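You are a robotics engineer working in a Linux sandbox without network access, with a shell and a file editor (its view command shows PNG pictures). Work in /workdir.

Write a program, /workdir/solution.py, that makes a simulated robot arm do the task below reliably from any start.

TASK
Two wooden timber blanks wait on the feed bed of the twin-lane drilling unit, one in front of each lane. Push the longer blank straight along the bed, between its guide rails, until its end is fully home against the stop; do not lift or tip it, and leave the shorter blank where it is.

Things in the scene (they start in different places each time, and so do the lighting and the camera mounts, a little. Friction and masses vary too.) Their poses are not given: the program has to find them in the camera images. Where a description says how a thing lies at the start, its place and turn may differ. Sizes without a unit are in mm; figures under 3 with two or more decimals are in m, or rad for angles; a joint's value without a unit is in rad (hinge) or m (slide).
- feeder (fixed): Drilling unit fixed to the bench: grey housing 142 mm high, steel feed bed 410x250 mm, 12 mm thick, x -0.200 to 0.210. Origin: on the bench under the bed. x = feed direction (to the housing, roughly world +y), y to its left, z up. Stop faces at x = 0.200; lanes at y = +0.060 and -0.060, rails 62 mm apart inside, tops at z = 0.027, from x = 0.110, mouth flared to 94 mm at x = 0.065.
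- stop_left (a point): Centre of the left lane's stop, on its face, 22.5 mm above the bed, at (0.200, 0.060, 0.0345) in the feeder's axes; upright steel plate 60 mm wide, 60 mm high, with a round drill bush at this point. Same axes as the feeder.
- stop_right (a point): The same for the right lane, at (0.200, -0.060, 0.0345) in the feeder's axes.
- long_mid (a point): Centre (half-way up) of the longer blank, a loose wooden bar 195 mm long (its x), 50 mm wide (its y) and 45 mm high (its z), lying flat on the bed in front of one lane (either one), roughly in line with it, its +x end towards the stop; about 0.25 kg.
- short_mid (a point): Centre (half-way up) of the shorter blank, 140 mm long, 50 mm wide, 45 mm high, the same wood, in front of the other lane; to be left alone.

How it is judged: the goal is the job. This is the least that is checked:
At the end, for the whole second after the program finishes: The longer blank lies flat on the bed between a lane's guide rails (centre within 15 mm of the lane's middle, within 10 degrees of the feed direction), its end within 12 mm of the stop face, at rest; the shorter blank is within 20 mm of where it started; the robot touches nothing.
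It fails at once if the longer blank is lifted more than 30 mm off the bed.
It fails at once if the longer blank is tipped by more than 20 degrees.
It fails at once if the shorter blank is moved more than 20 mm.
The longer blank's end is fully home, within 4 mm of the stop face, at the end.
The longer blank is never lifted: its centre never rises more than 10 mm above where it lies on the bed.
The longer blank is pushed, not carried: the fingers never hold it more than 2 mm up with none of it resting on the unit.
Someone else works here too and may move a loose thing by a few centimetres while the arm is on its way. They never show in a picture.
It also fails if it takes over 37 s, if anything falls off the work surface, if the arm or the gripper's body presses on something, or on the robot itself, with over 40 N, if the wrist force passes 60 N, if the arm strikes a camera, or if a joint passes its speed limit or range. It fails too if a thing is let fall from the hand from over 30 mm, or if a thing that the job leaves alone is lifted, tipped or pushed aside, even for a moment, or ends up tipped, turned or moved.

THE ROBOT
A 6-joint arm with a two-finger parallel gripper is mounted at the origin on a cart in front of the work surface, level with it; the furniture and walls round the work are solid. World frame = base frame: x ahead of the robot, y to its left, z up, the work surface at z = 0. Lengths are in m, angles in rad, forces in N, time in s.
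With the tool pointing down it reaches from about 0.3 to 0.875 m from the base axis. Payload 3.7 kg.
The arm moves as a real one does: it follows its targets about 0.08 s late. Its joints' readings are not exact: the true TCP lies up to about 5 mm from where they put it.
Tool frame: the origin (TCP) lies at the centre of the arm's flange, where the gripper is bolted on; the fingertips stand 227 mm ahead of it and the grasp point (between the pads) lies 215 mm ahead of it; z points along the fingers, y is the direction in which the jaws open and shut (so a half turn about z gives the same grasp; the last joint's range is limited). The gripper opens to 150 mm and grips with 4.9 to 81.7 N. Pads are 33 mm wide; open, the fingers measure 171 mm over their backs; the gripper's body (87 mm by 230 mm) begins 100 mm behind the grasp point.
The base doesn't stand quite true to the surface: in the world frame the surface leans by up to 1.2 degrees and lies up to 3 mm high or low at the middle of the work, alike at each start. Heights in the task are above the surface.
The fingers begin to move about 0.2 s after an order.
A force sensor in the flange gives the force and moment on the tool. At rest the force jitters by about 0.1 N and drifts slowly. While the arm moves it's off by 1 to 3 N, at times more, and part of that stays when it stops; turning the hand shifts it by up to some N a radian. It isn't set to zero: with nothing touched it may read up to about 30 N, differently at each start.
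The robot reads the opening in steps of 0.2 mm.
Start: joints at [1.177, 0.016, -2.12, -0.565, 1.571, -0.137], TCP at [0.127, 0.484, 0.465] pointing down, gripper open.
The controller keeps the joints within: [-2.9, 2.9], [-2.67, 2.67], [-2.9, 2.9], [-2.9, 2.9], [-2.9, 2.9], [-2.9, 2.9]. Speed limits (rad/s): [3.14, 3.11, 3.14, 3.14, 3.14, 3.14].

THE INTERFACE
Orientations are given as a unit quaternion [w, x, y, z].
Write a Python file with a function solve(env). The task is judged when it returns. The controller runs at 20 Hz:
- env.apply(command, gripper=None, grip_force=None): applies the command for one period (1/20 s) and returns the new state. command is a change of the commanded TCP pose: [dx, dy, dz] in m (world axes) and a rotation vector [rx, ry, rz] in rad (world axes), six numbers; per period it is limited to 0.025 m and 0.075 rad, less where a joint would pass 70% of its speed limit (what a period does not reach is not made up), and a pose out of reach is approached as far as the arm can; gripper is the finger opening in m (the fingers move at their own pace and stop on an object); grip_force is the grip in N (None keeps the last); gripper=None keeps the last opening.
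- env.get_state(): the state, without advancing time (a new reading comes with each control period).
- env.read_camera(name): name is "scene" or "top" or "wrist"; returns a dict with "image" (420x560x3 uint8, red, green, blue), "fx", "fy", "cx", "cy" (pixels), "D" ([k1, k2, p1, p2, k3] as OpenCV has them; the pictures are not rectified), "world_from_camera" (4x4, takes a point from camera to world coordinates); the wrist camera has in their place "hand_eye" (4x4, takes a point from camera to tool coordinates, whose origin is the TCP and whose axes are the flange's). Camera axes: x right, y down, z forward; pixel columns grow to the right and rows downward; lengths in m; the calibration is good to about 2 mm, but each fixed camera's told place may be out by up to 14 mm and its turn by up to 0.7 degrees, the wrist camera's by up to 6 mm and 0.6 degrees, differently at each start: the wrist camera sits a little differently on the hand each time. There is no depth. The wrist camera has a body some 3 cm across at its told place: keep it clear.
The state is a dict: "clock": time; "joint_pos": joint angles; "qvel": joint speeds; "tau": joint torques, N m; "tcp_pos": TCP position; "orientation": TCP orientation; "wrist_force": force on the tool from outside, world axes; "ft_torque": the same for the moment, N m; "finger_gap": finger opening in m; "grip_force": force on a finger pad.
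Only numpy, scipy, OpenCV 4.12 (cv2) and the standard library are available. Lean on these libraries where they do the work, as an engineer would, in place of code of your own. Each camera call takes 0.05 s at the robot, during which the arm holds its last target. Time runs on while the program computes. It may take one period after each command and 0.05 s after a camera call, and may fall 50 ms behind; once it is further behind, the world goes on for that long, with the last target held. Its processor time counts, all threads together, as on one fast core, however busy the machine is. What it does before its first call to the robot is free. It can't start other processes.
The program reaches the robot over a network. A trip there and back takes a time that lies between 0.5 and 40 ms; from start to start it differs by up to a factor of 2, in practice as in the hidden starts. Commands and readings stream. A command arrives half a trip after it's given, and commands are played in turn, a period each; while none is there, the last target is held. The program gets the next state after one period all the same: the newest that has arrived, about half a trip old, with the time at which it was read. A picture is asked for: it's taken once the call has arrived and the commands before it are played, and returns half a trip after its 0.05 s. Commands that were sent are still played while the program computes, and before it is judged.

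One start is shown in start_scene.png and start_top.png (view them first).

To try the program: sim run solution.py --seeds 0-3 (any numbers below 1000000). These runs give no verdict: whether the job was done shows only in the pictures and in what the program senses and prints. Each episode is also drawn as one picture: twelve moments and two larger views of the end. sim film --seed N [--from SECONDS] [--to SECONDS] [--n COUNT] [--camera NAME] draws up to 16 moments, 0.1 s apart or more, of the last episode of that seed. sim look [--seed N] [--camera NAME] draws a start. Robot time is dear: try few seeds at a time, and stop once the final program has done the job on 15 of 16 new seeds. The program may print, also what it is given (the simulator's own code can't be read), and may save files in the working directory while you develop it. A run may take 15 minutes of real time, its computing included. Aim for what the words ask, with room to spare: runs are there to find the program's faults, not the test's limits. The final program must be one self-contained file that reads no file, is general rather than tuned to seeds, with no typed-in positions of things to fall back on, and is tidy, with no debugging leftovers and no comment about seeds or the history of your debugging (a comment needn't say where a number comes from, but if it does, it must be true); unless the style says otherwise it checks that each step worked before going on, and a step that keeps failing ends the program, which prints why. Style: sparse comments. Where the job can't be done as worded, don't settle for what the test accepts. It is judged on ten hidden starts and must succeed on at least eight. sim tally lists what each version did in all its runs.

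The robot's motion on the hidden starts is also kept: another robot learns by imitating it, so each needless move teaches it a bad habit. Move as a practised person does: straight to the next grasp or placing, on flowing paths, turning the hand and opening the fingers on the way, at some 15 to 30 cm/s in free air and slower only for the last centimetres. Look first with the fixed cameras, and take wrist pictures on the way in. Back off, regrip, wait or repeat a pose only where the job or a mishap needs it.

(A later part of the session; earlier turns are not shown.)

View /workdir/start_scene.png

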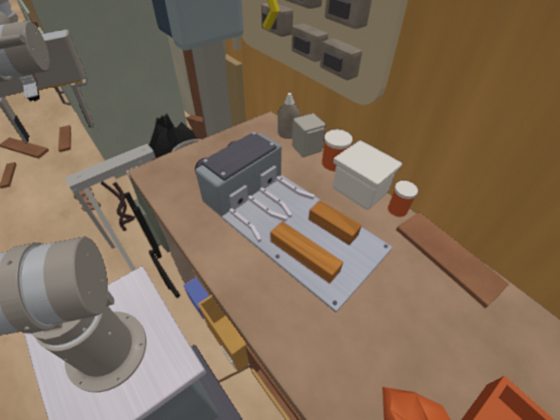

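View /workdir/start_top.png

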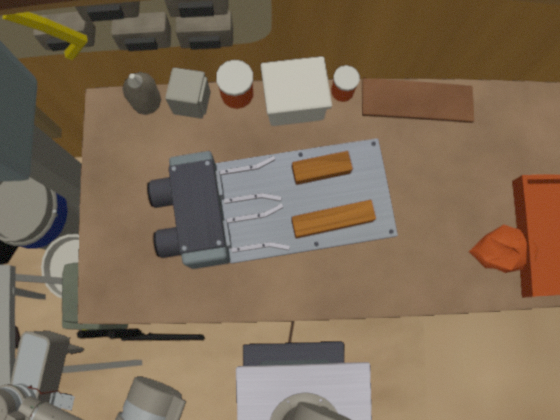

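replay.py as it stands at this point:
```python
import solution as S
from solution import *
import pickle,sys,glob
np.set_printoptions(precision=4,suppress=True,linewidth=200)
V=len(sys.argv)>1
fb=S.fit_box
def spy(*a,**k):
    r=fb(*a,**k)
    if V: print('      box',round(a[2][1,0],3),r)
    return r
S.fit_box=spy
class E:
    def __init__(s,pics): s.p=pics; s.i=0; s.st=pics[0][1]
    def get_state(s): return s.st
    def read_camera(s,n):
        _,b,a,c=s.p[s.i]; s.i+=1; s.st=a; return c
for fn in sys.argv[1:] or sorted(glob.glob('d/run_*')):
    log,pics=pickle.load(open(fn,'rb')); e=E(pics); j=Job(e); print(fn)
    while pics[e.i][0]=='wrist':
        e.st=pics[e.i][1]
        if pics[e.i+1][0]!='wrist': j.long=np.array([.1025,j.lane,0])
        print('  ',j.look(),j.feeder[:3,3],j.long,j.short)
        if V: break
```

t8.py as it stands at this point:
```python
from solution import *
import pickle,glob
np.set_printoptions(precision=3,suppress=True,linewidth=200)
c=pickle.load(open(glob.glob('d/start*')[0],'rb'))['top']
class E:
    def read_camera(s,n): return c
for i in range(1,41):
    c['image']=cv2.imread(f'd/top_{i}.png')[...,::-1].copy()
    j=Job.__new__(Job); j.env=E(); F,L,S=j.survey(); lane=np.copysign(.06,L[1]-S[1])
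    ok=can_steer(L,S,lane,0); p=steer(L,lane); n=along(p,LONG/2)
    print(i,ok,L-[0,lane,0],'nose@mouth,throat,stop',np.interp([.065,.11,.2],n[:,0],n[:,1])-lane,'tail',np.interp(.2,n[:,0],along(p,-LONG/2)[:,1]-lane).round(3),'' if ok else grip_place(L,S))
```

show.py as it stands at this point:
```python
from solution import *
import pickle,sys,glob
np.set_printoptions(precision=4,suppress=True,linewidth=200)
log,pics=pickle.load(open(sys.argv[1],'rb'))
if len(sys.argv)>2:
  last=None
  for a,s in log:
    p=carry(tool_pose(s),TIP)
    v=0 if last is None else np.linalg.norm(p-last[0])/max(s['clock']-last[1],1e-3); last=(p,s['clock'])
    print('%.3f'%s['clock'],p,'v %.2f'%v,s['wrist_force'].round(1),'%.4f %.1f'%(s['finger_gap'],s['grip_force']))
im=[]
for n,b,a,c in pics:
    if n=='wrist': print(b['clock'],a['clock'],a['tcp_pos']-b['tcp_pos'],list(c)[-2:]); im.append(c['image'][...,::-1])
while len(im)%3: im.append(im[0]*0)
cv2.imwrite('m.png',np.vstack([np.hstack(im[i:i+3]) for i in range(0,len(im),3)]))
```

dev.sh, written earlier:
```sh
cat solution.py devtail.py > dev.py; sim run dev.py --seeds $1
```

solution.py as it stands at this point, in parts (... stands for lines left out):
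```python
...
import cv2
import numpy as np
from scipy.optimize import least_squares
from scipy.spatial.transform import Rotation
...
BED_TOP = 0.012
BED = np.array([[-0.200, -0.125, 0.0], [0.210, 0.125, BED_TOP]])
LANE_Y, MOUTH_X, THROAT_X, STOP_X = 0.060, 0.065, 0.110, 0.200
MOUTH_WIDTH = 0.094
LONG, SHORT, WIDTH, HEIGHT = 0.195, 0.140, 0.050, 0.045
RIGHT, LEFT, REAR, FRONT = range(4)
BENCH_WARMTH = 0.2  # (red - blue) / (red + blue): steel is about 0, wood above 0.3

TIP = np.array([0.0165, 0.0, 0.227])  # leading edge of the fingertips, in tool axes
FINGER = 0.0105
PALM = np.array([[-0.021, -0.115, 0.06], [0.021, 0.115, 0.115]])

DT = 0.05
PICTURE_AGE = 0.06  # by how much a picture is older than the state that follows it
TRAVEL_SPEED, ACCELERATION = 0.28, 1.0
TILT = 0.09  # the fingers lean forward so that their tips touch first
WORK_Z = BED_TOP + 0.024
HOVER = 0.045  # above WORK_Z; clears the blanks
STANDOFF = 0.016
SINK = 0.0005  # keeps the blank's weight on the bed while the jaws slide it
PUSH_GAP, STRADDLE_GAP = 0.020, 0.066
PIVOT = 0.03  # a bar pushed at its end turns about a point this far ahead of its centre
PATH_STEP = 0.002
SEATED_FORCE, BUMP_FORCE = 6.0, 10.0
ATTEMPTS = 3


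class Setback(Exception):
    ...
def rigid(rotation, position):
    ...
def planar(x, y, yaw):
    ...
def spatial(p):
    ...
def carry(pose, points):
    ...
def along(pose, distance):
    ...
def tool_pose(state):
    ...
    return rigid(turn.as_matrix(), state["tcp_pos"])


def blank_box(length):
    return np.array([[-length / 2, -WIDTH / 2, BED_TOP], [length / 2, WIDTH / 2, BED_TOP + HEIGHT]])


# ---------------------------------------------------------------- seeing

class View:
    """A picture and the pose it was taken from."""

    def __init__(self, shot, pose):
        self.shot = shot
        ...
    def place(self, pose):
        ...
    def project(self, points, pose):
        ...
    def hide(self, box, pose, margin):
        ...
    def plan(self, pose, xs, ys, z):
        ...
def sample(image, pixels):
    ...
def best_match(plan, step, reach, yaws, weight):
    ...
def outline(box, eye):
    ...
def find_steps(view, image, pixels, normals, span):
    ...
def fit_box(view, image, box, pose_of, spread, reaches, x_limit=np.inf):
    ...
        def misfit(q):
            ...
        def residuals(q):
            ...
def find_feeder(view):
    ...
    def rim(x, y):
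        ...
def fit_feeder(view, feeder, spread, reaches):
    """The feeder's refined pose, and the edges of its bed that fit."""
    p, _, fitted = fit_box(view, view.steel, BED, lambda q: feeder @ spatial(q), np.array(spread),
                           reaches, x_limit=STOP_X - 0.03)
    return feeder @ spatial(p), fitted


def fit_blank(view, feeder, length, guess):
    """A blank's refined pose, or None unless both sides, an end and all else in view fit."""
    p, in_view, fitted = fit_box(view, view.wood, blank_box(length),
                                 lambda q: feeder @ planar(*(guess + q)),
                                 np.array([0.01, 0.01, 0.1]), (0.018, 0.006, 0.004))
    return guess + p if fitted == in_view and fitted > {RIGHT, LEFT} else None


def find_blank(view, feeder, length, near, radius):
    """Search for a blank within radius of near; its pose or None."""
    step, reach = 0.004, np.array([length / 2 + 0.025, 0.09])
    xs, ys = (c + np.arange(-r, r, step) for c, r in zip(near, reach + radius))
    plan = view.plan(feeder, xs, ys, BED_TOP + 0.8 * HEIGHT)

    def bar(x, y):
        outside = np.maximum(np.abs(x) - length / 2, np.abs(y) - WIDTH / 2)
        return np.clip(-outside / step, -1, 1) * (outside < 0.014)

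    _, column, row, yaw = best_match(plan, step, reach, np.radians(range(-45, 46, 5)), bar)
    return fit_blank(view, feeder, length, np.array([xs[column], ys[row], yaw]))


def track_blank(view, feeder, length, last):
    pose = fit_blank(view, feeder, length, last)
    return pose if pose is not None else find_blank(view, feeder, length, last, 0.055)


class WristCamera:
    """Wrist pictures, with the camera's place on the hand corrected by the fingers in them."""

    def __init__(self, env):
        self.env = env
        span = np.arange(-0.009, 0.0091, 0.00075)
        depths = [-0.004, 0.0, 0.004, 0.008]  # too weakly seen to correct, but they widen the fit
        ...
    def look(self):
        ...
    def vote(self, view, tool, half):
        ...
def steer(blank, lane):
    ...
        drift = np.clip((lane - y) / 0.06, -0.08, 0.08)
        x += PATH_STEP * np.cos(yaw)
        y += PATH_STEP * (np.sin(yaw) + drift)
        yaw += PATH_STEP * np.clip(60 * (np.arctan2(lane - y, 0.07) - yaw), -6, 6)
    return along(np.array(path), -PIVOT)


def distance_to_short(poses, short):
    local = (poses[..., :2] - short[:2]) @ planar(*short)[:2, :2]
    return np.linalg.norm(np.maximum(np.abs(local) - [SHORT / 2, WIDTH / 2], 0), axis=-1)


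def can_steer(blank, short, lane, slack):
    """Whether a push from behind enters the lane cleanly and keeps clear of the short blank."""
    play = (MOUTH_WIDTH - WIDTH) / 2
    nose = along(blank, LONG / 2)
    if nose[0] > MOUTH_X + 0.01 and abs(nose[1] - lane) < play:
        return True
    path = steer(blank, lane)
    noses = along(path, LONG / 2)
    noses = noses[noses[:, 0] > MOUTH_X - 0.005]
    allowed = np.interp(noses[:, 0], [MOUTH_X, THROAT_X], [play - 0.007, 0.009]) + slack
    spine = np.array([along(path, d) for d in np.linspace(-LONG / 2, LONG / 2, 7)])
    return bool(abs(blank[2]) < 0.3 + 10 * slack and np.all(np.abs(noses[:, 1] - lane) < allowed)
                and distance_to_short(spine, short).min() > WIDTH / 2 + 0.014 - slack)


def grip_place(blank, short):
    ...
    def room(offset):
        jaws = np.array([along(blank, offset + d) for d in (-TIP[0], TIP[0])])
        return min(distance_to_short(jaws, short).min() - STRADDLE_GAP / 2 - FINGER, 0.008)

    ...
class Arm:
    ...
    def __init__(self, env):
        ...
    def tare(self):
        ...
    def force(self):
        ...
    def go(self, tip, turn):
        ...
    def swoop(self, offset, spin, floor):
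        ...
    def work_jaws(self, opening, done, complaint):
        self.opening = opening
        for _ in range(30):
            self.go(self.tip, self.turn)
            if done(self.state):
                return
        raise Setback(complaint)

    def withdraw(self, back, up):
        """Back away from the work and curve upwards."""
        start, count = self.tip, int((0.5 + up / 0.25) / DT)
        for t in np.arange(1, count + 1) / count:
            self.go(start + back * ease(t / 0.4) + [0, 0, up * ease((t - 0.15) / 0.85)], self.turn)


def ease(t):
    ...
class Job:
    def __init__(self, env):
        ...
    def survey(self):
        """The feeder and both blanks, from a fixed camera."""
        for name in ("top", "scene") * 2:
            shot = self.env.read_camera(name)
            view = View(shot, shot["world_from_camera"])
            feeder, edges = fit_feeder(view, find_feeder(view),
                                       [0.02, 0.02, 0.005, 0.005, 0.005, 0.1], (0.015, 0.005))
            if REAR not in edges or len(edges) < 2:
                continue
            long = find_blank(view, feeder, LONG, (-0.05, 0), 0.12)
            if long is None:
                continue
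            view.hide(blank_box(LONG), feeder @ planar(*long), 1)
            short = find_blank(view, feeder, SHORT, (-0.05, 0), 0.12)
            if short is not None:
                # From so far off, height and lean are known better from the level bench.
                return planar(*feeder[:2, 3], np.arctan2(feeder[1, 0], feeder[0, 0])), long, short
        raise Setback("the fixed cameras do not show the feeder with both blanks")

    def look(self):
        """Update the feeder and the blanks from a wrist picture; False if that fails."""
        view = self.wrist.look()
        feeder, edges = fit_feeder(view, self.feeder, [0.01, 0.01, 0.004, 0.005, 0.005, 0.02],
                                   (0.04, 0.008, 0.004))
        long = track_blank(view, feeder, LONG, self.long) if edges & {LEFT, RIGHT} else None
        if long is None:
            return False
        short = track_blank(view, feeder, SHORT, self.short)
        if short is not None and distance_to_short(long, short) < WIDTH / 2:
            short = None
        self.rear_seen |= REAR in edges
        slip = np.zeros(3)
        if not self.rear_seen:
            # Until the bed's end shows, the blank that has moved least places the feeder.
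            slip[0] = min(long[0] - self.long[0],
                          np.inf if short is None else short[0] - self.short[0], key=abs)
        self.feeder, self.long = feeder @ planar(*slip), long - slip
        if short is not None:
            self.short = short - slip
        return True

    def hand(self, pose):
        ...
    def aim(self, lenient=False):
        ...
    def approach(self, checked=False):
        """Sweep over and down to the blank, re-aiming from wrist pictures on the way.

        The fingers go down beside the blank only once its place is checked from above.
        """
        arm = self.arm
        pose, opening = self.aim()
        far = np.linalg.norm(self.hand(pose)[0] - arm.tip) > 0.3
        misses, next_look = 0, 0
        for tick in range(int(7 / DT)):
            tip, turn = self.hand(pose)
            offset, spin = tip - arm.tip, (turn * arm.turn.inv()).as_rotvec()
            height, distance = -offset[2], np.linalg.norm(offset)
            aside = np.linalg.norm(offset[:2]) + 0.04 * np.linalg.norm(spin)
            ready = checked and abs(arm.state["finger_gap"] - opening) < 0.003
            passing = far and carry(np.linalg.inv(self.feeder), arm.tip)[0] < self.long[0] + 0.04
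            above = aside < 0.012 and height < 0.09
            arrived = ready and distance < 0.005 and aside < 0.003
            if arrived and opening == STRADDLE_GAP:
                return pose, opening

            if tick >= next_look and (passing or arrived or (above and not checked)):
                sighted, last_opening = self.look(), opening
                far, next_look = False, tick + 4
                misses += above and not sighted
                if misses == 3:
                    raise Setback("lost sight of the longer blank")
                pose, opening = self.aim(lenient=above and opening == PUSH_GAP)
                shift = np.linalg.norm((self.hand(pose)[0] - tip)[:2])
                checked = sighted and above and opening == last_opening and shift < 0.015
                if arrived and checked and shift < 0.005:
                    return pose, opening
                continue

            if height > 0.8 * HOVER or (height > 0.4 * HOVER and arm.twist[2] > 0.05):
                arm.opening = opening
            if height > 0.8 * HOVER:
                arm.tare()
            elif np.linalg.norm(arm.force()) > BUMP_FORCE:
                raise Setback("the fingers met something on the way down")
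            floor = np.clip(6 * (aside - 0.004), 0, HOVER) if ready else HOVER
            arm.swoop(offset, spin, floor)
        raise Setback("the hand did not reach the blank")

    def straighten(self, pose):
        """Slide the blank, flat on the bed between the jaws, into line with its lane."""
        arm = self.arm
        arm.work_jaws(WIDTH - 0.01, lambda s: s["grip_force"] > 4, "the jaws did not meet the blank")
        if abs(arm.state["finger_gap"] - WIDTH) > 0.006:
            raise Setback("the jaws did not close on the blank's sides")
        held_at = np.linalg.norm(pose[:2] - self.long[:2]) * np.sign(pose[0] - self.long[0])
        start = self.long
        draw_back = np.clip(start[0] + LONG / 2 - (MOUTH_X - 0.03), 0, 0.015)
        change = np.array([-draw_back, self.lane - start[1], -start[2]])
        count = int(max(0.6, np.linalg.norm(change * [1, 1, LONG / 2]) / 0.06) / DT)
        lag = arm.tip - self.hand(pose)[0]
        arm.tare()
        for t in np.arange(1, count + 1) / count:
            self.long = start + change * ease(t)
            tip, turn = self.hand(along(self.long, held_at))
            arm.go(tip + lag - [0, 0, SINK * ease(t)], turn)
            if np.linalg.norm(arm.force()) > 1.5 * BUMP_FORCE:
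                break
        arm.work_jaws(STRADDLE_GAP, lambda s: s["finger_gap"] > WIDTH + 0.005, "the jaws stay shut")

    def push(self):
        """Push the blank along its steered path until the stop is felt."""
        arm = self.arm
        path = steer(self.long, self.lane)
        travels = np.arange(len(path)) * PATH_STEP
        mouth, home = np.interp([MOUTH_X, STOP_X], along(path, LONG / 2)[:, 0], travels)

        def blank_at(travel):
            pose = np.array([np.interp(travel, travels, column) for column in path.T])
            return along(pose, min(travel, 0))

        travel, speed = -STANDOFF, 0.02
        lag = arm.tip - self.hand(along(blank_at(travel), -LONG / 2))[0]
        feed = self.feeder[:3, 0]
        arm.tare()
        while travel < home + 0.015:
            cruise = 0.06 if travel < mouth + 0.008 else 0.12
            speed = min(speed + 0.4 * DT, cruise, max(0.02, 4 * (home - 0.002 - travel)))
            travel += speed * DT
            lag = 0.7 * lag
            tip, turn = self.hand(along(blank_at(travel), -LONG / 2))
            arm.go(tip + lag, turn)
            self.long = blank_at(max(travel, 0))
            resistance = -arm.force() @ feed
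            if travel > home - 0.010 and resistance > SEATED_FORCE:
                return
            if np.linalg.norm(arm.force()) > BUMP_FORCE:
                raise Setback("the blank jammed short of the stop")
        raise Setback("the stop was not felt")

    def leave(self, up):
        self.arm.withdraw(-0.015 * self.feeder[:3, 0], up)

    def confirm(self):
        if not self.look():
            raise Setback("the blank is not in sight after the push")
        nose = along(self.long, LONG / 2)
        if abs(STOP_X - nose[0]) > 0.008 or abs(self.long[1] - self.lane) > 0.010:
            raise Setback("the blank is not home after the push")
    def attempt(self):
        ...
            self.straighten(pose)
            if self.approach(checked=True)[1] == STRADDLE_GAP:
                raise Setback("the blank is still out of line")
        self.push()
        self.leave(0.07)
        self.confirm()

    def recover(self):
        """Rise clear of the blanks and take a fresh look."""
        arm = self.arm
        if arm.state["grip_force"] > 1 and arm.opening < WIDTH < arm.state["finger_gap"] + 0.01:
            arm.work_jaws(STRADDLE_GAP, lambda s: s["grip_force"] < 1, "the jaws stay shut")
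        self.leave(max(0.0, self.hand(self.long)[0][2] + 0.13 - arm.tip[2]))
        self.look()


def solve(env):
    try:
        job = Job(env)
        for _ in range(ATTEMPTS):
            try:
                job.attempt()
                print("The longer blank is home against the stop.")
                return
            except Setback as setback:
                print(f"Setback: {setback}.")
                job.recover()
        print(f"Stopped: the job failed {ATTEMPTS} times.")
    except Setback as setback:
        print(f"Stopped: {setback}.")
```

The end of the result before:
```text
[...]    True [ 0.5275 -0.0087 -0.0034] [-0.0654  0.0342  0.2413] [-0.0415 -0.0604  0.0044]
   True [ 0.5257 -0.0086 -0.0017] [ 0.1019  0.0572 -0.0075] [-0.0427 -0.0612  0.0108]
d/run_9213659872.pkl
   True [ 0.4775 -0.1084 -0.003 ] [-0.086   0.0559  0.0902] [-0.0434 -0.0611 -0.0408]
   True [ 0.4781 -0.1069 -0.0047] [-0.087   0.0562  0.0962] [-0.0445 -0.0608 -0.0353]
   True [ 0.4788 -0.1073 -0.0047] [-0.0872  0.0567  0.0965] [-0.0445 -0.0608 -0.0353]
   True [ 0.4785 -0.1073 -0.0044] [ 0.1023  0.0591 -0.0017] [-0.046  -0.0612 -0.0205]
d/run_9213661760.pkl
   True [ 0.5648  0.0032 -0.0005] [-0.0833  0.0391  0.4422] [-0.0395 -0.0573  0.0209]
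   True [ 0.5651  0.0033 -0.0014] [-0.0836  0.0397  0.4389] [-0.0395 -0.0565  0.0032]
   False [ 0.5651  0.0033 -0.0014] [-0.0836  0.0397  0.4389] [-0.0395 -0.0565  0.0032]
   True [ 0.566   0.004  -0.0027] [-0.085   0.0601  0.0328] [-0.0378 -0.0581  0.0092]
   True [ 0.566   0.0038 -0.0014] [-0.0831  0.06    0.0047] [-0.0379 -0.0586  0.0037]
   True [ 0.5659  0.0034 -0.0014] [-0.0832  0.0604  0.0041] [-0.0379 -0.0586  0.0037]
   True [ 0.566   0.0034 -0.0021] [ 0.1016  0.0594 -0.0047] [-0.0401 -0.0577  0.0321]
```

```bash
cd /workdir; python3 - <<'E'
s=open('solution.py').read()
def rep(a,b):
    global s
    assert s.count(a)==1,a
    s=s.replace(a,b)
a=s.index("def find_blank("); b=s.index("class WristCamera")
s=s[:a]+'''def find_blank(view, feeder, length, near, radius, other=None):
    """Search for a blank within radius of near, leaving out the other blank; its pose or None."""
    step, reach = 0.004, np.array([length / 2 + 0.025, 0.09])
    xs, ys = (c + np.arange(-r, r, step) for c, r in zip(near, reach + radius))
    plan = view.plan(feeder, xs, ys, BED_TOP + 0.8 * HEIGHT)
    if other is not None:
        plan[distance_to(other, LONG, np.stack(np.meshgrid(xs, ys), -1)) < 0.005] = 0

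    def bar(x, y):
        outside = np.maximum(np.abs(x) - length / 2, np.abs(y) - WIDTH / 2)
        return np.clip(-outside / step, -1, 1) * (outside < 0.014)

    _, column, row, yaw = best_match(plan, step, reach, np.radians(range(-45, 46, 5)), bar)
    return fit_blank(view, feeder, length, np.array([xs[column], ys[row], yaw]))


def track_blank(view, feeder, length, last, other):
    pose = fit_blank(view, feeder, length, last)
    if pose is None:
        pose = find_blank(view, feeder, length, last, 0.06, other)
    return pose if pose is not None and distance_to(other, LONG, pose) > 0.01 else None


'''+s[b:]
a=s.index("def distance_to_short"); b=s.index("def can_steer")
s=s[:a]+s[b:]
rep("# ---------------------------------------------------------------- seeing",'''def distance_to(blank, length, points):
    """Distance on the bed from a blank's footprint to points or poses."""
    local = (points[..., :2] - blank[:2]) @ planar(*blank)[:2, :2]
    return np.linalg.norm(np.maximum(np.abs(local) - [length / 2, WIDTH / 2], 0), axis=-1)


# ---------------------------------------------------------------- seeing''')
rep("distance_to_short(spine, short)","distance_to(short, SHORT, spine)")
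rep("distance_to_short(jaws, short)","distance_to(short, SHORT, jaws)")
rep('''            view.hide(blank_box(LONG), feeder @ planar(*long), 1)
            short = find_blank(view, feeder, SHORT, (-0.05, 0), 0.12)
''','''            short = find_blank(view, feeder, SHORT, (-0.05, 0), 0.12, long)
''')
rep('''        long = track_blank(view, feeder, LONG, self.long) if edges & {LEFT, RIGHT} else None
        if long is None:
            return False
        short = track_blank(view, feeder, SHORT, self.short)
        if short is not None and distance_to_short(long, short) < WIDTH / 2:
            short = None
''','''        long = track_blank(view, feeder, LONG, self.long, self.short)
        if long is None or not edges & {LEFT, RIGHT}:
            return False
        short = track_blank(view, feeder, SHORT, self.short, long)
''')
open('solution.py','w').write(s)
E
python3 replay.py | grep -A5 564703; python3 t8.py | grep -c nose
cat > stress.py <<'E'
from solution import *
import pickle,sys,glob,copy
np.set_printoptions(precision=4,suppress=True,linewidth=200)
class E:
    def __init__(s,pics): s.p=pics; s.i=0; s.st=pics[0][1]
    def get_state(s): return s.st
    def read_camera(s,n):
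        _,b,a,c=s.p[s.i]; s.i+=1; s.st=a; return c
rng=np.random.default_rng(0); tot=np.zeros(3,int)
for fn in sorted(glob.glob('d/run_*')):
    log,pics=pickle.load(open(fn,'rb')); e=E(pics); j=Job(e); row=[]
    while pics[e.i+1][0]=='wrist':
        i=e.i; e.st=pics[i][1]; pre=(j.feeder,j.long,j.short,j.rear_seen)
        ok=j.look(); post=(j.feeder,j.long,j.short,j.rear_seen)
        if not ok: row.append('-'); continue
        ref=j.feeder@planar(*j.long); r=np.zeros(3,int)
        for k in range(20):
            a=rng.uniform(0,6.28); m=rng.uniform(.015,.045); d=np.array([m*np.cos(a),m*np.sin(a),rng.uniform(-.4,.4)])
            j.feeder,j.long,j.short,j.rear_seen=pre; j.long=post[1]+d; e.i=i; e.st=pics[i][1]
            if not j.look(): r[1]+=1; continue
            D=np.linalg.inv(ref)@j.feeder@planar(*j.long)
            bad=np.linalg.norm(D[:2,3])>.004 or abs(D[1,0])>.03
            r[2 if bad else 0]+=1
            if bad: print('   bad',i,d,D[:2,3],D[1,0])
        row.append(r); tot+=r; j.feeder,j.long,j.short,j.rear_seen=post
    print(fn,*row)
print(tot)
E
python3 stress.py
```

```text
d/run_9213564703.pkl
   False [0.5609 0.08   0.    ] [-0.0687  0.0229  0.0047] [-0.0521 -0.0638  0.0293]
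   True [ 0.5534  0.0728 -0.0008] [-0.0688  0.0224  0.005 ] [-0.0521 -0.064   0.0173]
   True [ 0.5542  0.074  -0.001 ] [-0.0673  0.0606 -0.0006] [-0.0521 -0.064   0.0173]
   True [ 0.5543  0.0732 -0.0009] [-0.0682  0.0606 -0.0017] [-0.0521 -0.064   0.0173]
   True [ 0.5534  0.0733 -0.0002] [ 0.1014  0.0583 -0.0044] [-0.0524 -0.0654  0.0296]
40
d/run_9213455400.pkl [20  0  0] - [20  0  0] [20  0  0]
d/run_9213556055.pkl - [20  0  0] [20  0  0] [20  0  0] [20  0  0]
d/run_9213564703.pkl - [20  0  0] [20  0  0] [20  0  0]
d/run_9213571567.pkl [20  0  0] [20  0  0] [20  0  0]
d/run_9213644069.pkl [20  0  0] [20  0  0] [20  0  0]
d/run_9213652719.pkl - [20  0  0] [20  0  0] [20  0  0]
d/run_9213659872.pkl [20  0  0] [20  0  0] [20  0  0]
   bad 1 [-0.0004  0.0448 -0.3697] [0.0002 0.0034] -0.04342863116162205
   bad 4 [ 0.0099 -0.0118 -0.2447] [ 0.0018 -0.0003] -0.03080250444865308
d/run_9213661760.pkl [19  0  1] [20  0  0] - [19  0  1] [20  0  0] [20  0  0]
[538   0   2]
```

```bash
cd /workdir; sh dev.sh 100-105 | cut -c1-190
```

```text
seed 100: ran (7.94 s, 0.06 s of it while the program computed)
  peaks (forces smoothed over 0.04 s; joint_speed as a share of its limit): {'wrist_N': 12.49, 'joint_speed': 0.27}
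  printed:
    survey [0.5478 0.1105 0.    ] [-0.039   0.0619  0.0501] [-0.0458 -0.0633 -0.0255]
     1.82 look True tip [-0.0226  0.1917  0.2   ] L [-0.039   0.0631  0.0686] S [-0.0458 -0.0633 -0.0255] F [ 0.5494  0.1318 -0.0001] [0.0023 0.    ] cpu 0.066
     2.69 look True tip [-0.1532  0.0568  0.1332] L [-0.0398  0.062   0.0529] S [-0.0467 -0.064  -0.0371] F [ 0.5509  0.1355 -0.0049] [0.0023 0.    ] cpu 0.036
     3.51 look True tip [-0.1522  0.0554  0.043 ] L [-0.0395  0.062   0.0501] S [-0.0467 -0.064  -0.0371] F [ 0.5501  0.1354 -0.0048] [0.0023 0.    ] cpu 0.045
     3.51 approach  tip [-0.1522  0.0554  0.043 ] L [-0.0395  0.062   0.0501]
     5.71 push  tip [0.0041 0.0595 0.0366] L [ 0.1043  0.06   -0.0004]
     6.53 look True tip [-0.0066  0.0588  0.1047] L [ 0.1015  0.0586 -0.0056] S [-0.0467 -0.0645 -0.0204] F [ 0.5497  0.1353 -0.002 ] [0.0023 0.    ] cpu 0.033
    The longer blank is home against the stop.
    /workdir/d/run_9213801935.pkl
seed 101: ran (9.13 s)
  peaks (forces smoothed over 0.04 s; joint_speed as a share of its limit): {'wrist_N': 7.74, 'joint_speed': 0.27}
  printed:
    survey [ 0.5649 -0.0608  0.    ] [-0.0632 -0.0347 -0.1067] [-0.0558  0.0659  0.0216]
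     2.77 look True tip [-0.0322  0.0654  0.1898] L [-0.0631 -0.0352 -0.1027] S [-0.0558  0.0653  0.0285] F [ 0.5633 -0.0532 -0.0022] [ 0.0023 -0.0007] cpu 0.034
     3.53 look True tip [-0.1738 -0.0229  0.126 ] L [-0.0632 -0.0344 -0.1062] S [-0.0556  0.0664  0.0289] F [ 0.5624 -0.053  -0.0025] [ 0.0023 -0.0007] cpu 0.030
     4.30 look True tip [-0.174  -0.022   0.0448] L [-0.0632 -0.0343 -0.1057] S [-0.0555  0.0666  0.0303] F [ 0.5631 -0.0542 -0.004 ] [ 0.0023 -0.0007] cpu 0.030
     4.30 approach  tip [-0.174  -0.022   0.0448] L [-0.0632 -0.0343 -0.1057]
     6.90 push  tip [ 0.0038 -0.0599  0.0366] L [ 0.1036 -0.06   -0.0007]
     7.71 look True tip [-0.008  -0.0606  0.1089] L [ 0.1015 -0.0588  0.0033] S [-0.0569  0.0668  0.0142] F [ 0.564  -0.0542 -0.0047] [ 0.0023 -0.0007] cpu 0.030
    The longer blank is home against the stop.
    /workdir/d/run_9213800981.pkl
seed 102: ran (11.22 s)
  peaks (forces smoothed over 0.04 s; joint_speed as a share of its limit): {'wrist_N': 11.06, 'joint_speed': 0.24}
  printed:
    survey [0.552  0.0744 0.    ] [-0.0739 -0.0379 -0.3399] [-0.047   0.0606 -0.0186]
     2.58 look True tip [-0.0291 -0.0317  0.1696] L [-0.0743 -0.0383 -0.3338] S [-0.047   0.0607 -0.0262] F [ 0.5363  0.0702 -0.0093] [-0.003  0.   ] cpu 0.034
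     2.89 look True tip [-0.0623 -0.0531  0.1291] L [-0.0741 -0.0377 -0.3407] S [-0.047   0.0603 -0.009 ] F [ 0.5361  0.0703 -0.0099] [-0.003  0.   ] cpu 0.032
     3.64 approach  tip [-0.0584 -0.0436  0.0452] L [-0.0741 -0.0377 -0.3407]
     4.94 straighten  tip [-0.0569 -0.0603  0.0406] L [-0.0741 -0.06    0.    ]
     6.30 look True tip [-0.1861 -0.0615  0.0426] L [-0.0731 -0.0604  0.0059] S [-0.047   0.0603 -0.009 ] F [ 0.5354  0.0699 -0.0099] [-0.003  0.   ] cpu 0.045
     6.30 approach  tip [-0.1861 -0.0615  0.0426] L [-0.0731 -0.0604  0.0059]
     9.00 push  tip [ 0.0031 -0.0602  0.0366] L [ 0.1032 -0.06   -0.    ]
     9.81 look True tip [-0.0082 -0.0603  0.1082] L [ 0.1015 -0.0597 -0.0009] S [-0.0466  0.0611 -0.025 ] F [ 0.5362  0.0699 -0.0106] [-0.003  0.   ] cpu 0.027
    The longer blank is home against the stop.
    /workdir/d/run_9213802100.pkl
seed 103: ran (9.02 s, 0.16 s of it while the program computed)
  peaks (forces smoothed over 0.04 s; joint_speed as a share of its limit): {'wrist_N': 7.64, 'joint_speed': 0.31}
  printed:
    survey [ 0.5522 -0.0713  0.    ] [-0.0484  0.0509  0.0766] [-0.0471 -0.0598  0.0289]
     2.83 look True tip [0.0083 0.094  0.1891] L [-0.0489  0.0512  0.0696] S [-0.0471 -0.061   0.0495] F [ 0.5486 -0.0927 -0.0036] [ 0.0015 -0.003 ] cpu 0.065
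     3.64 look True tip [-0.1578  0.0457  0.1274] L [-0.0475  0.0515  0.0784] S [-0.046  -0.0605  0.0199] F [ 0.55   -0.0923 -0.0039] [ 0.0015 -0.003 ] cpu 0.033
     4.45 look True tip [-0.1586  0.0432  0.0431] L [-0.0477  0.0518  0.0777] S [-0.046  -0.0605  0.0199] F [ 0.5507 -0.0937 -0.0054] [ 0.0015 -0.003 ] cpu 0.050
     4.45 approach  tip [-0.1586  0.0432  0.0431] L [-0.0477  0.0518  0.0777]
     6.80 push  tip [0.0041 0.0599 0.0367] L [ 0.1034  0.06   -0.0001]
     7.61 look True tip [-0.0082  0.0576  0.1084] L [ 0.1019  0.058  -0.0051] S [-0.0461 -0.0609  0.0372] F [ 0.5498 -0.0939 -0.006 ] [ 0.0015 -0.003 ] cpu 0.034
    The longer blank is home against the stop.
    /workdir/d/run_9213801081.pkl
seed 104: ran (8.48 s)
  peaks (forces smoothed over 0.04 s; joint_speed as a share of its limit): {'wrist_N': 10.96, 'joint_speed': 0.3}
  printed:
    survey [0.5264 0.0058 0.    ] [-0.0543  0.0635 -0.0097] [-0.0474 -0.0556  0.0035]
     2.23 look True tip [-0.0176  0.1746  0.1924] L [-0.0543  0.0648 -0.0023] S [-0.0474 -0.0556  0.0035] F [0.5382 0.0042 0.0003] [0.0015 0.0008] cpu 0.043
     3.03 look True tip [-0.1663  0.0662  0.1297] L [-0.0549  0.0643 -0.0069] S [-0.0474 -0.0562 -0.0094] F [ 0.5381  0.0058 -0.0013] [0.0015 0.0008] cpu 0.026
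     3.85 look True tip [-0.1668  0.0665  0.042 ] L [-0.0552  0.0649 -0.0098] S [-0.0474 -0.0562 -0.0094] F [ 0.5388  0.0045 -0.0013] [0.0015 0.0008] cpu 0.044
     3.85 approach  tip [-0.1668  0.0665  0.042 ] L [-0.0552  0.0649 -0.0098]
     6.25 push  tip [0.0029 0.0599 0.0365] L [ 0.1032  0.06   -0.    ]
     7.06 look True tip [-0.0079  0.0578  0.11  ] L [ 0.1005  0.0591 -0.0021] S [-0.0487 -0.0561  0.0159] F [ 0.5383  0.0046 -0.0036] [0.0015 0.0008] cpu 0.028
    The longer blank is home against the stop.
    /workdir/d/run_9213806752.pkl
seed 105: ran (9.07 s)
  peaks (forces smoothed over 0.04 s; joint_speed as a share of its limit): {'wrist_N': 9.33, 'joint_speed': 0.24}
  printed:
    survey [0.5523 0.0951 0.    ] [-0.0819 -0.0411 -0.2521] [-0.0544  0.0574  0.0281]
     2.23 look False tip [-0.0377  0.1023  0.1944] L [-0.0819 -0.0411 -0.2521] S [-0.0544  0.0574  0.0281] F [0.5523 0.0951 0.    ] [-0.0022 -0.0052] cpu 0.034
     3.03 look True tip [-0.1759 -0.0237  0.1364] L [-0.0814 -0.0413 -0.2514] S [-0.0531  0.0574  0.0313] F [ 0.5344  0.0824 -0.0027] [-0.0022 -0.0052] cpu 0.030
     3.24 look True tip [-0.1867 -0.0247  0.111 ] L [-0.0813 -0.0413 -0.2516] S [-0.0525  0.0574  0.0306] F [ 0.5349  0.0818 -0.0028] [-0.0022 -0.0052] cpu 0.027
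     3.95 look True tip [-0.1899 -0.0134  0.0435] L [-0.0813 -0.0412 -0.2512] S [-0.0524  0.0575  0.0309] F [ 0.535   0.0812 -0.003 ] [-0.0022 -0.0052] cpu 0.026
     3.95 approach  tip [-0.1899 -0.0134  0.0435] L [-0.0813 -0.0412 -0.2512]
     6.85 push  tip [ 0.0034 -0.06    0.0364] L [ 0.1036 -0.06    0.0002]
     7.67 look True tip [-0.0077 -0.0599  0.1082] L [ 0.1008 -0.0568  0.0155] S [-0.0544  0.0578  0.0155] F [ 0.5367  0.0812 -0.0032] [-0.0022 -0.0052] cpu 0.030
    The longer blank is home against the stop.
    /workdir/d/run_9213807920.pkl
seed 100 drawn, picture: /workdir/pics/film_16_100.png
seed 101 drawn, picture: /workdir/pics/film_16_101.png
seed 102 drawn, picture: /workdir/pics/film_16_102.png
seed 103 drawn, picture: /workdir/pics/film_16_103.png
seed 104 drawn, picture: /workdir/pics/film_16_104.png
seed 105 drawn, picture: /workdir/pics/film_16_105.png
6 run
```

```bash
cd /workdir; cat > fake.sh <<'E'
# usage: fake.sh seed look_index "dx,dy,dyaw"
cat solution.py devtail.py > dev.py
cat >> dev.py <<EOF

_look=Job.look
_n=[0]
D=np.array([$3])
def look(self):
    r=_look(self); _n[0]+=1
    if _n[0]<=$2: self.long=self.long+D; self.faked=True
    return r
_sv=Job.survey
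def survey(self):
    f,l,s=_sv(self); return f,l+D,s
Job.look=look; Job.survey=survey
_lk=look
def look2(self):
    if _n[0]<$2: self.long=self.long-D
    return _lk(self)
Job.look=look2
EOF
sim run dev.py --seeds $1 | cut -c1-120
E
sh fake.sh 104 1 "0.03,-0.02,0.1"; sh fake.sh 104 2 "0.035,0,0"; sh fake.sh 102 1 "0,-0.025,0.3"; sh fake.sh 102 3 "0,-0.02,0.3"
```

```text
seed 104: ran (8.75 s)
  peaks (forces smoothed over 0.04 s; joint_speed as a share of its limit): {'wrist_N': 11.56, 'joint_speed': 0.3}
  printed:
    survey [0.5264 0.0058 0.    ] [-0.0543  0.0635 -0.0097] [-0.0474 -0.0556  0.0035]
     2.17 look True tip [0.0135 0.1572 0.1942] L [-0.0543  0.066  -0.0241] S [-0.0474 -0.0556  0.0035] F [0.5381 0.0046 
     2.98 look True tip [-0.1344  0.0398  0.1363] L [-0.0547  0.0641 -0.0067] S [-0.048  -0.0557  0.0037] F [ 0.5378  0.
     3.35 look True tip [-0.163   0.0548  0.0958] L [-0.0546  0.0643 -0.0075] S [-0.0472 -0.0561 -0.0067] F [ 0.5387  0.
     4.06 look True tip [-0.1666  0.0645  0.0417] L [-0.0544  0.0643 -0.0093] S [-0.0472 -0.0561 -0.0067] F [ 0.5382  0.
     4.06 approach  tip [-0.1666  0.0645  0.0417] L [-0.0544  0.0643 -0.0093]
     6.51 push  tip [0.004  0.0599 0.0365] L [ 0.1043  0.06   -0.    ]
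     7.33 look True tip [-0.0064  0.0583  0.1084] L [ 0.1016  0.0596 -0.0042] S [-0.0478 -0.0562  0.0159] F [ 0.5383  0.
    The longer blank is home against the stop.
    /workdir/d/run_9213838255.pkl
seed 104 drawn, picture: /workdir/pics/film_17_104.png
1 run
seed 104: ran (10.61 s)
  peaks (forces smoothed over 0.04 s; joint_speed as a share of its limit): {'wrist_N': 48.54, 'joint_speed': 0.3}
  printed:
    survey [0.5264 0.0058 0.    ] [-0.0543  0.0635 -0.0097] [-0.0474 -0.0556  0.0035]
     2.08 look True tip [0.0245 0.1856 0.1954] L [-0.0543  0.0646  0.0013] S [-0.0474 -0.0556  0.0035] F [0.5381 0.0044 
     2.93 look True tip [-0.1312  0.0658  0.1296] L [-0.0547  0.0642 -0.0083] S [-0.0482 -0.0558  0.0018] F [ 0.5379  0.
    Setback: the fingers met something on the way down.
     4.55 look True tip [-0.1457  0.0652  0.1712] L [-0.0659  0.0641 -0.0121] S [-0.0478 -0.0559 -0.0042] F [ 0.5386  0.
     4.96 look True tip [-0.1753  0.0646  0.1323] L [-0.0659  0.0642 -0.0129] S [-0.0468 -0.0562 -0.008 ] F [ 0.5387  0.
     5.78 look True tip [-0.1779  0.0664  0.0412] L [-0.0663  0.0649 -0.0127] S [-0.0468 -0.0562 -0.008 ] F [ 0.5388  0.
     5.78 approach  tip [-0.1779  0.0664  0.0412] L [-0.0663  0.0649 -0.0127]
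     8.38 push  tip [0.0034 0.0599 0.0365] L [0.1033 0.06   0.    ]
     9.18 look True tip [-0.0074  0.0578  0.111 ] L [ 0.101   0.059  -0.0035] S [-0.0484 -0.0562  0.0168] F [ 0.5383  0.
    The longer blank is home against the stop.
    /workdir/d/run_9213845915.pkl
seed 104 drawn, picture: /workdir/pics/film_18_104.png
1 run
seed 102: ran (12.28 s, 0.05 s of it while the program computed)
  peaks (forces smoothed over 0.04 s; joint_speed as a share of its limit): {'wrist_N': 11.78, 'joint_speed': 0.29}
  printed:
    survey [0.552  0.0744 0.    ] [-0.0739 -0.0379 -0.3399] [-0.047   0.0606 -0.0186]
     2.33 look True tip [-0.0303  0.0601  0.2026] L [-0.0739 -0.0381 -0.3513] S [-0.0471  0.0604 -0.0167] F [ 0.5358  0.
     3.19 look True tip [-0.1838 -0.0557  0.1305] L [-0.0735 -0.0377 -0.3365] S [-0.0454  0.0614 -0.0074] F [ 0.5353  0.
     4.00 look True tip [-0.0684 -0.0433  0.0819] L [-0.0756 -0.0377 -0.3387] S [-0.049   0.0608 -0.0093] F [ 0.5364  0.
     4.60 approach  tip [-0.0595 -0.0432  0.0432] L [-0.0756 -0.0377 -0.3387]
     5.90 straighten  tip [-0.0588 -0.0602  0.0402] L [-0.0756 -0.06    0.    ]
     7.26 look True tip [-0.1879 -0.0616  0.0426] L [-0.0736 -0.0603  0.0025] S [-0.049   0.0608 -0.0093] F [ 0.5356  0.
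     7.31 approach  tip [-0.1878 -0.0613  0.041 ] L [-0.0736 -0.0603  0.0025]
    10.06 push  tip [ 0.0033 -0.0602  0.0366] L [ 0.1036 -0.06   -0.    ]
    10.87 look True tip [-0.0076 -0.0604  0.108 ] L [ 0.1017 -0.0599 -0.0011] S [-0.0465  0.0612 -0.0245] F [ 0.5362  0.
    The longer blank is home against the stop.
    /workdir/d/run_9213853881.pkl
seed 102 drawn, picture: /workdir/pics/film_19_102.png
1 run
seed 102: ran (13.53 s)
  peaks (forces smoothed over 0.04 s; joint_speed as a share of its limit): {'wrist_N': 7.86, 'joint_speed': 0.25}
  printed:
    survey [0.552  0.0744 0.    ] [-0.0739 -0.0379 -0.3399] [-0.047   0.0606 -0.0186]
     2.33 look True tip [-0.0322  0.0621  0.2021] L [-0.0739 -0.0379 -0.3537] S [-0.0473  0.0603 -0.0159] F [ 0.5357  0.
     3.19 look True tip [-0.1856 -0.0516  0.1282] L [-0.0735 -0.0377 -0.3363] S [-0.0454  0.0614 -0.0079] F [ 0.5354  0.
     4.00 look True tip [-0.1861 -0.0535  0.0423] L [-0.0733 -0.0369 -0.333 ] S [-0.0454  0.0614 -0.0079] F [ 0.536   0.
     4.00 approach  tip [-0.1861 -0.0535  0.0423] L [-0.0733 -0.0569 -0.033 ]
     7.25 push  tip [ 0.0146 -0.061   0.0372] L [ 0.1142 -0.06    0.    ]
     8.06 look False tip [ 0.003  -0.0607  0.1073] L [ 0.1142 -0.06    0.    ] S [-0.0454  0.0614 -0.0079] F [ 0.536   0
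    Setback: the blank is not in sight after the push.
     8.82 look False tip [-0.0128 -0.0607  0.1675] L [ 0.1142 -0.06    0.    ] S [-0.0454  0.0614 -0.0079] F [ 0.536   0
     9.18 look False tip [-0.0018 -0.0605  0.1317] L [ 0.1142 -0.06    0.    ] S [-0.0454  0.0614 -0.0079] F [ 0.536   0
     9.40 look False tip [ 0.0005 -0.0596  0.0949] L [ 0.1142 -0.06    0.    ] S [-0.0454  0.0614 -0.0079] F [ 0.536   0
     9.62 look False tip [ 0.0013 -0.0601  0.0805] L [ 0.1142 -0.06    0.    ] S [-0.0454  0.0614 -0.0079] F [ 0.536   0
    Setback: lost sight of the longer blank.
    10.47 look False tip [-0.0133 -0.0613  0.1689] L [ 0.1142 -0.06    0.    ] S [-0.0454  0.0614 -0.0079] F [ 0.536   0
    10.83 look False tip [-0.0023 -0.0609  0.1346] L [ 0.1142 -0.06    0.    ] S [-0.0454  0.0614 -0.0079] F [ 0.536   0
    11.04 look False tip [ 0.0004 -0.0598  0.0974] L [ 0.1142 -0.06    0.    ] S [-0.0454  0.0614 -0.0079] F [ 0.536   0
    11.26 look False tip [ 0.0012 -0.0599  0.0814] L [ 0.1142 -0.06    0.    ] S [-0.0454  0.0614 -0.0079] F [ 0.536   0
    Setback: lost sight of the longer blank.
    12.12 look False tip [-0.0134 -0.0613  0.1692] L [ 0.1142 -0.06    0.    ] S [-0.0454  0.0614 -0.0079] F [ 0.536   0
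    Stopped: the job failed 3 times.
    /workdir/d/run_9213864254.pkl
seed 102 drawn, picture: /workdir/pics/film_20_102.png
1 run
```

```bash
cd /workdir; python3 show.py d/run_9213845915.pkl v | sed -n '56,82p'; sim film --seed 102 --from 4.0 --to 8.4 --n 12 --camera wrist
```

View /workdir/pics/film_20_102.png

```text
2.983 [ 0.4551 -0.1177  0.1196] v 0.19 [ 0.1 -3.6  1.9] 0.0200 0.0
3.033 [ 0.4564 -0.1188  0.1146] v 0.11 [ 0.4 -3.2  4.1] 0.0200 0.0
3.083 [ 0.4582 -0.1199  0.1083] v 0.13 [ 0.4 -4.3  4.9] 0.0200 0.0
3.133 [ 0.4581 -0.1197  0.0998] v 0.17 [ 0.9 -3.5  4.5] 0.0200 0.0
3.183 [ 0.4569 -0.1188  0.0909] v 0.18 [ 1.  -3.6  4.4] 0.0200 0.0
3.233 [ 0.456  -0.1181  0.083 ] v 0.16 [ 0.8 -3.1  3.8] 0.0200 0.0
3.283 [ 0.4556 -0.1178  0.0762] v 0.14 [ 0.5 -3.1  3.2] 0.0200 0.0
3.333 [ 0.4556 -0.1177  0.0703] v 0.12 [ 1.7 -3.   3.3] 0.0200 0.0
3.383 [ 0.4556 -0.1176  0.0652] v 0.10 [ 1.2 -3.3  3.6] 0.0200 0.0
3.433 [ 0.4557 -0.1176  0.0605] v 0.09 [ 1.1 -3.4  3.2] 0.0200 0.0
3.483 [ 0.4557 -0.1176  0.0563] v 0.08 [ 0.9 -3.   3.1] 0.0200 0.0
3.533 [ 0.4559 -0.1177  0.0527] v 0.07 [-10.4   1.2  35.9] 0.0200 20.4
3.583 [ 0.4596 -0.1189  0.0525] v 0.08 [-2.1 -0.3 45.9] 0.0200 21.3
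3.633 [ 0.4617 -0.1198  0.0524] v 0.05 [-4.3  1.7 55.6] 0.0200 25.5
3.683 [ 0.4623 -0.1204  0.0525] v 0.02 [-2.1  3.5 45.8] 0.0200 20.7
3.733 [ 0.4622 -0.1218  0.0525] v 0.03 [ 1.7  3.9 40.7] 0.0200 18.1
3.783 [ 0.4614 -0.1239  0.0526] v 0.04 [ 3.3  2.4 32.3] 0.0200 14.1
3.833 [ 0.4588 -0.1261  0.0527] v 0.07 [ 3.6 -1.  13.1] 0.0200 4.5
3.883 [ 0.4546 -0.1283  0.0538] v 0.10 [ 0.8 -3.   2.9] 0.0200 0.0
3.933 [ 0.4523 -0.1296  0.0583] v 0.10 [-0.1 -3.2  1.4] 0.0200 0.0
3.983 [ 0.4519 -0.1308  0.066 ] v 0.15 [ 1.  -3.9  2.3] 0.0200 0.0
4.033 [ 0.4522 -0.1314  0.0755] v 0.19 [ 1.  -3.1  1.9] 0.0200 0.0
4.083 [ 0.4526 -0.1317  0.0862] v 0.21 [ 1.3 -3.1  2.3] 0.0200 0.0
4.133 [ 0.4529 -0.1319  0.0975] v 0.23 [ 0.4 -2.8  2.8] 0.0200 0.0
4.183 [ 0.4532 -0.132   0.1089] v 0.23 [-0.9 -2.7  3.5] 0.0200 0.0
4.233 [ 0.4535 -0.1322  0.1202] v 0.23 [ 0.2 -3.6  3.7] 0.0200 0.0
4.283 [ 0.4537 -0.1323  0.1311] v 0.22 [ 0.5 -3.1  3.4] 0.0200 0.0
picture: /workdir/pics/part_2_102.png
```

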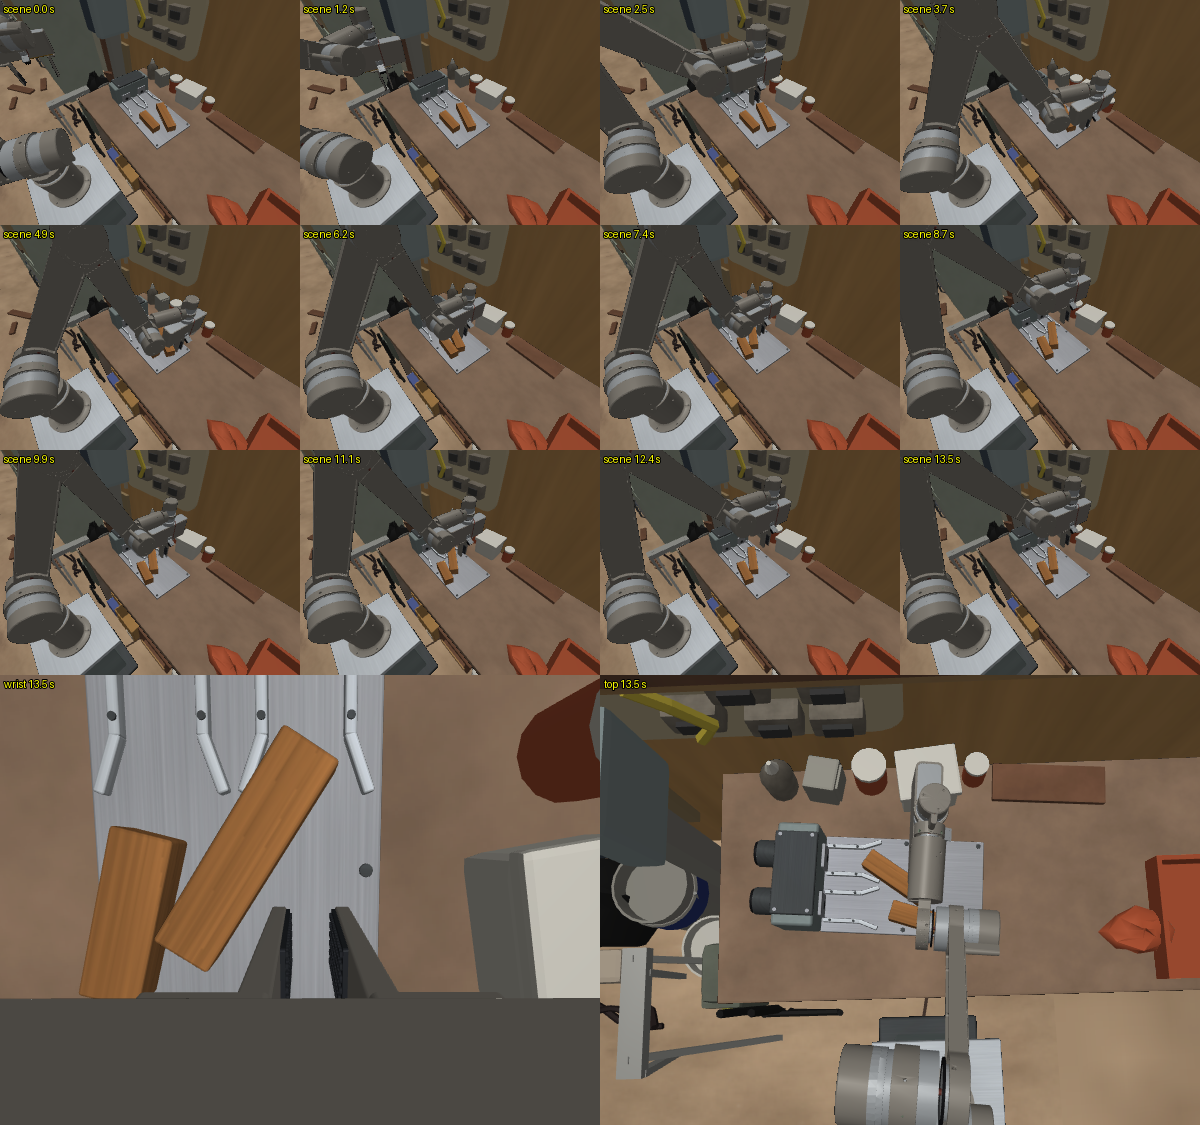

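```bash
cd /workdir; python3 - <<'E'
s=open('solution.py').read()
def rep(a,b):
    global s
    assert s.count(a)==1,a
    s=s.replace(a,b)
rep('''def fit_blank(view, feeder, length, guess):
    """A blank's refined pose, or None unless both sides, an end and all else in view fit."""
''','''def fit_blank(view, feeder, length, guess, least=3):
    """A blank's refined pose, or None unless every edge in view fits, both sides among them."""
''')
rep("    return guess + p if fitted == in_view and fitted > {RIGHT, LEFT} else None",
    "    good = fitted == in_view and fitted >= {RIGHT, LEFT} and len(fitted) >= least\n    return guess + p if good else None")
rep("def track_blank(view, feeder, length, last, other):","def track_blank(view, feeder, length, last, other, radius=0.06):")
rep("last, 0.06, other)","last, radius, other)")
rep('''    def look(self):
        """Update''','''    def look(self, radius=0.06):
        """Update''')
rep("self.long, self.short)\n        if long is None","self.long, self.short, radius)\n        if long is None")
rep("aside < 0.012 and height < 0.09","aside < 0.012 and height < 0.06")
rep('''    def withdraw(self''','''    def relax(self):
        """Stop pressing: aim for where the hand is."""
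        self.go(carry(tool_pose(self.state), TIP), self.turn)

    def withdraw(self''')
rep('''        travel, speed = -STANDOFF, 0.02
''','''        travel, speed, next_check = -STANDOFF, 0.02, 0.012
''')
rep('''                raise Setback("the blank jammed short of the stop")
        raise Setback("the stop was not felt")
''','''                raise Setback("the blank jammed short of the stop")
            if next_check <= travel:
                self.check_following(blank_at(travel - ARM_LAG * speed))
                next_check = travel + 0.03 if travel + 0.02 < mouth else np.inf
        raise Setback("the stop was not felt")

    def check_following(self, planned):
        seen = fit_blank(self.wrist.look(), self.feeder, LONG, planned, least=2)
        if seen is None or any(abs(along(seen, end)[1] - along(planned, end)[1]) > 0.008
                               for end in (-LONG / 2, LONG / 2)):
            raise Setback("the blank is not following the fingers")
''')
rep("PICTURE_AGE =","ARM_LAG = 0.08\nPICTURE_AGE =")
a=s.index("    def recover(self)"); b=s.index("def solve")
s=s[:a]+'''    def recover(self):
        """Let go, rise clear of the blanks and take a fresh look."""
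        arm = self.arm
        arm.relax()
        if arm.opening == GRIP_GAP:
            self.release()
        self.leave(max(0.0, self.hand(self.long)[0][2] + 0.13 - arm.tip[2]))
        if not self.look(radius=0.13):
            raise Setback("the longer blank cannot be found again")


'''+s[b:]
rep("PUSH_GAP, STRADDLE_GAP = 0.020, 0.066","PUSH_GAP, GRIP_GAP, STRADDLE_GAP = 0.020, 0.040, 0.066")
rep("work_jaws(WIDTH - 0.01,","work_jaws(GRIP_GAP,")
rep('''                break
        arm.work_jaws(STRADDLE_GAP, lambda s: s["finger_gap"] > WIDTH + 0.005, "the jaws stay shut")
''','''                raise Setback("the blank caught on something while being straightened")
        self.release()

    def release(self):
        self.arm.work_jaws(STRADDLE_GAP, lambda s: s["finger_gap"] > WIDTH + 0.005,
                           "the jaws did not open")
''')
open('solution.py','w').write(s)
t=open('devtail.py').read()
t=t.replace("def solve(env):","""_fb=fit_blank
def fit_blank(*a,**k):
    r=_fb(*a,**k)
    if k: print('   follow',None if r is None else [round(1e3*(along(r,e)[1]-along(a[3],e)[1]),1).item() for e in (-LONG/2,LONG/2)])
    return r
def solve(env):""")
open('devtail.py','w').write(t)
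t=open('fake.sh').read().replace("look(self):","look(self,**k):").replace("_look(self)","_look(self,**k)").replace("look2(self)","look2(self,**k)").replace("_lk(self)","_lk(self,**k)")
open('fake.sh','w').write(t)
E
sh fake.sh 104 2 "0.035,0,0";  sh fake.sh 102 3 "0,-0.02,0.3"; sh dev.sh 105 | cut -c1-120
```

```text
seed 104: ran (10.47 s)
  peaks (forces smoothed over 0.04 s; joint_speed as a share of its limit): {'wrist_N': 39.93, 'joint_speed': 0.33}
  printed:
    survey [0.5264 0.0058 0.    ] [-0.0543  0.0635 -0.0097] [-0.0474 -0.0556  0.0035]
     2.08 look True tip [0.0245 0.1856 0.1954] L [-0.0543  0.0646  0.0013] S [-0.0474 -0.0556  0.0035] F [0.5381 0.0044 
     3.08 look True tip [-0.1337  0.065   0.0958] L [-0.0547  0.0643 -0.0063] S [-0.0483 -0.056  -0.0062] F [ 0.5388  0.
    Setback: the fingers met something on the way down.
     4.60 look True tip [-0.1472  0.0636  0.1713] L [-0.055   0.0607 -0.0219] S [-0.0478 -0.0559 -0.0041] F [ 0.5386  0.
     5.11 look True tip [-0.1655  0.065   0.0965] L [-0.055   0.0609 -0.0224] S [-0.047  -0.0563 -0.0093] F [0.5389 0.00
     5.78 look True tip [-0.1679  0.0641  0.0404] L [-0.0555  0.0616 -0.0232] S [-0.047  -0.0563 -0.0093] F [0.539  0.00
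     5.78 approach  tip [-0.1679  0.0641  0.0404] L [-0.0555  0.0616 -0.0232]
       follow [-0.2, 0.1]
     8.23 push  tip [0.0032 0.06   0.0365] L [0.1031 0.06   0.    ]
     9.05 look True tip [-0.0076  0.0577  0.1112] L [ 0.1007  0.059  -0.0034] S [-0.0487 -0.056   0.0119] F [ 0.5384  0.
    The longer blank is home against the stop.
    /workdir/d/run_9213932153.pkl
seed 104 drawn, picture: /workdir/pics/film_21_104.png
1 run
seed 102: ran (14.85 s, 0.05 s of it while the program computed)
  peaks (forces smoothed over 0.04 s; joint_speed as a share of its limit): {'wrist_N': 11.77, 'joint_speed': 0.32}
  printed:
    survey [0.552  0.0744 0.    ] [-0.0739 -0.0379 -0.3399] [-0.047   0.0606 -0.0186]
     2.33 look True tip [-0.0322  0.0621  0.2021] L [-0.0739 -0.0379 -0.3537] S [-0.0473  0.0603 -0.0159] F [ 0.5357  0.
     3.29 look True tip [-0.1885 -0.053   0.1042] L [-0.0735 -0.0376 -0.3355] S [-0.0452  0.0617 -0.0053] F [ 0.5354  0.
     3.95 look True tip [-0.1857 -0.0536  0.044 ] L [-0.0733 -0.0369 -0.3331] S [-0.0452  0.0617 -0.0053] F [ 0.536   0.
     3.95 approach  tip [-0.1857 -0.0536  0.044 ] L [-0.0733 -0.0569 -0.0331]
       follow None
    Setback: the blank is not following the fingers.
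     5.62 look True tip [-0.1756 -0.0554  0.1697] L [-0.0737 -0.038  -0.327 ] S [-0.0454  0.0612 -0.0082] F [ 0.5363  0.
     6.48 look True tip [-0.0525 -0.0417  0.0925] L [-0.073  -0.0378 -0.3381] S [-0.0461  0.0604 -0.0093] F [ 0.5363  0.
     7.03 approach  tip [-0.0567 -0.0436  0.046 ] L [-0.073  -0.0378 -0.3381]
     8.33 straighten  tip [-0.0562 -0.0602  0.0414] L [-0.073 -0.06   0.   ]
     9.75 look True tip [-0.1864 -0.0612  0.0396] L [-0.0736 -0.0605  0.0008] S [-0.0461  0.0604 -0.0093] F [ 0.5355  0.
     9.75 approach  tip [-0.1864 -0.0612  0.0396] L [-0.0736 -0.0605  0.0008]
       follow [-0.3, 0.4]
       follow [0.3, 1.1]
    12.62 push  tip [ 0.0032 -0.0602  0.0366] L [ 0.1036 -0.06   -0.    ]
    13.43 look True tip [-0.0075 -0.0603  0.1086] L [ 0.101  -0.0597 -0.0004] S [-0.0473  0.061  -0.0215] F [ 0.5362  0.
    The longer blank is home against the stop.
    /workdir/d/run_9213945055.pkl
seed 102 drawn, picture: /workdir/pics/film_22_102.png
1 run
seed 105: ran (9.26 s)
  peaks (forces smoothed over 0.04 s; joint_speed as a share of its limit): {'wrist_N': 9.31, 'joint_speed': 0.24}
  printed:
    survey [0.5523 0.0951 0.    ] [-0.0819 -0.0411 -0.2521] [-0.0544  0.0574  0.0281]
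     2.23 look False tip [-0.0377  0.1023  0.1944] L [-0.0819 -0.0411 -0.2521] S [-0.0544  0.0574  0.0281] F [0.5523 0.0
     3.18 look True tip [-0.1822 -0.0281  0.1032] L [-0.0815 -0.0412 -0.2509] S [-0.0528  0.0575  0.0323] F [ 0.5348  0.
     3.39 look True tip [-0.1838 -0.0226  0.0847] L [-0.0814 -0.0413 -0.2513] S [-0.0526  0.0575  0.0318] F [ 0.5351  0.
     4.00 look True tip [-0.1903 -0.0136  0.0424] L [-0.0813 -0.0412 -0.2508] S [-0.0524  0.0575  0.031 ] F [ 0.535   0.
     4.00 approach  tip [-0.1903 -0.0136  0.0424] L [-0.0813 -0.0412 -0.2508]
       follow [-0.1, 1.7]
       follow [-0.2, 1.7]
     7.03 push  tip [ 0.0034 -0.06    0.0364] L [ 0.1036 -0.06    0.0002]
     7.84 look True tip [-0.0077 -0.0599  0.1083] L [ 0.1008 -0.0567  0.0147] S [-0.0544  0.0578  0.0154] F [ 0.5367  0.
    The longer blank is home against the stop.
    /workdir/d/run_9213954191.pkl
seed 105 drawn, picture: /workdir/pics/film_23_105.png
1 run
```

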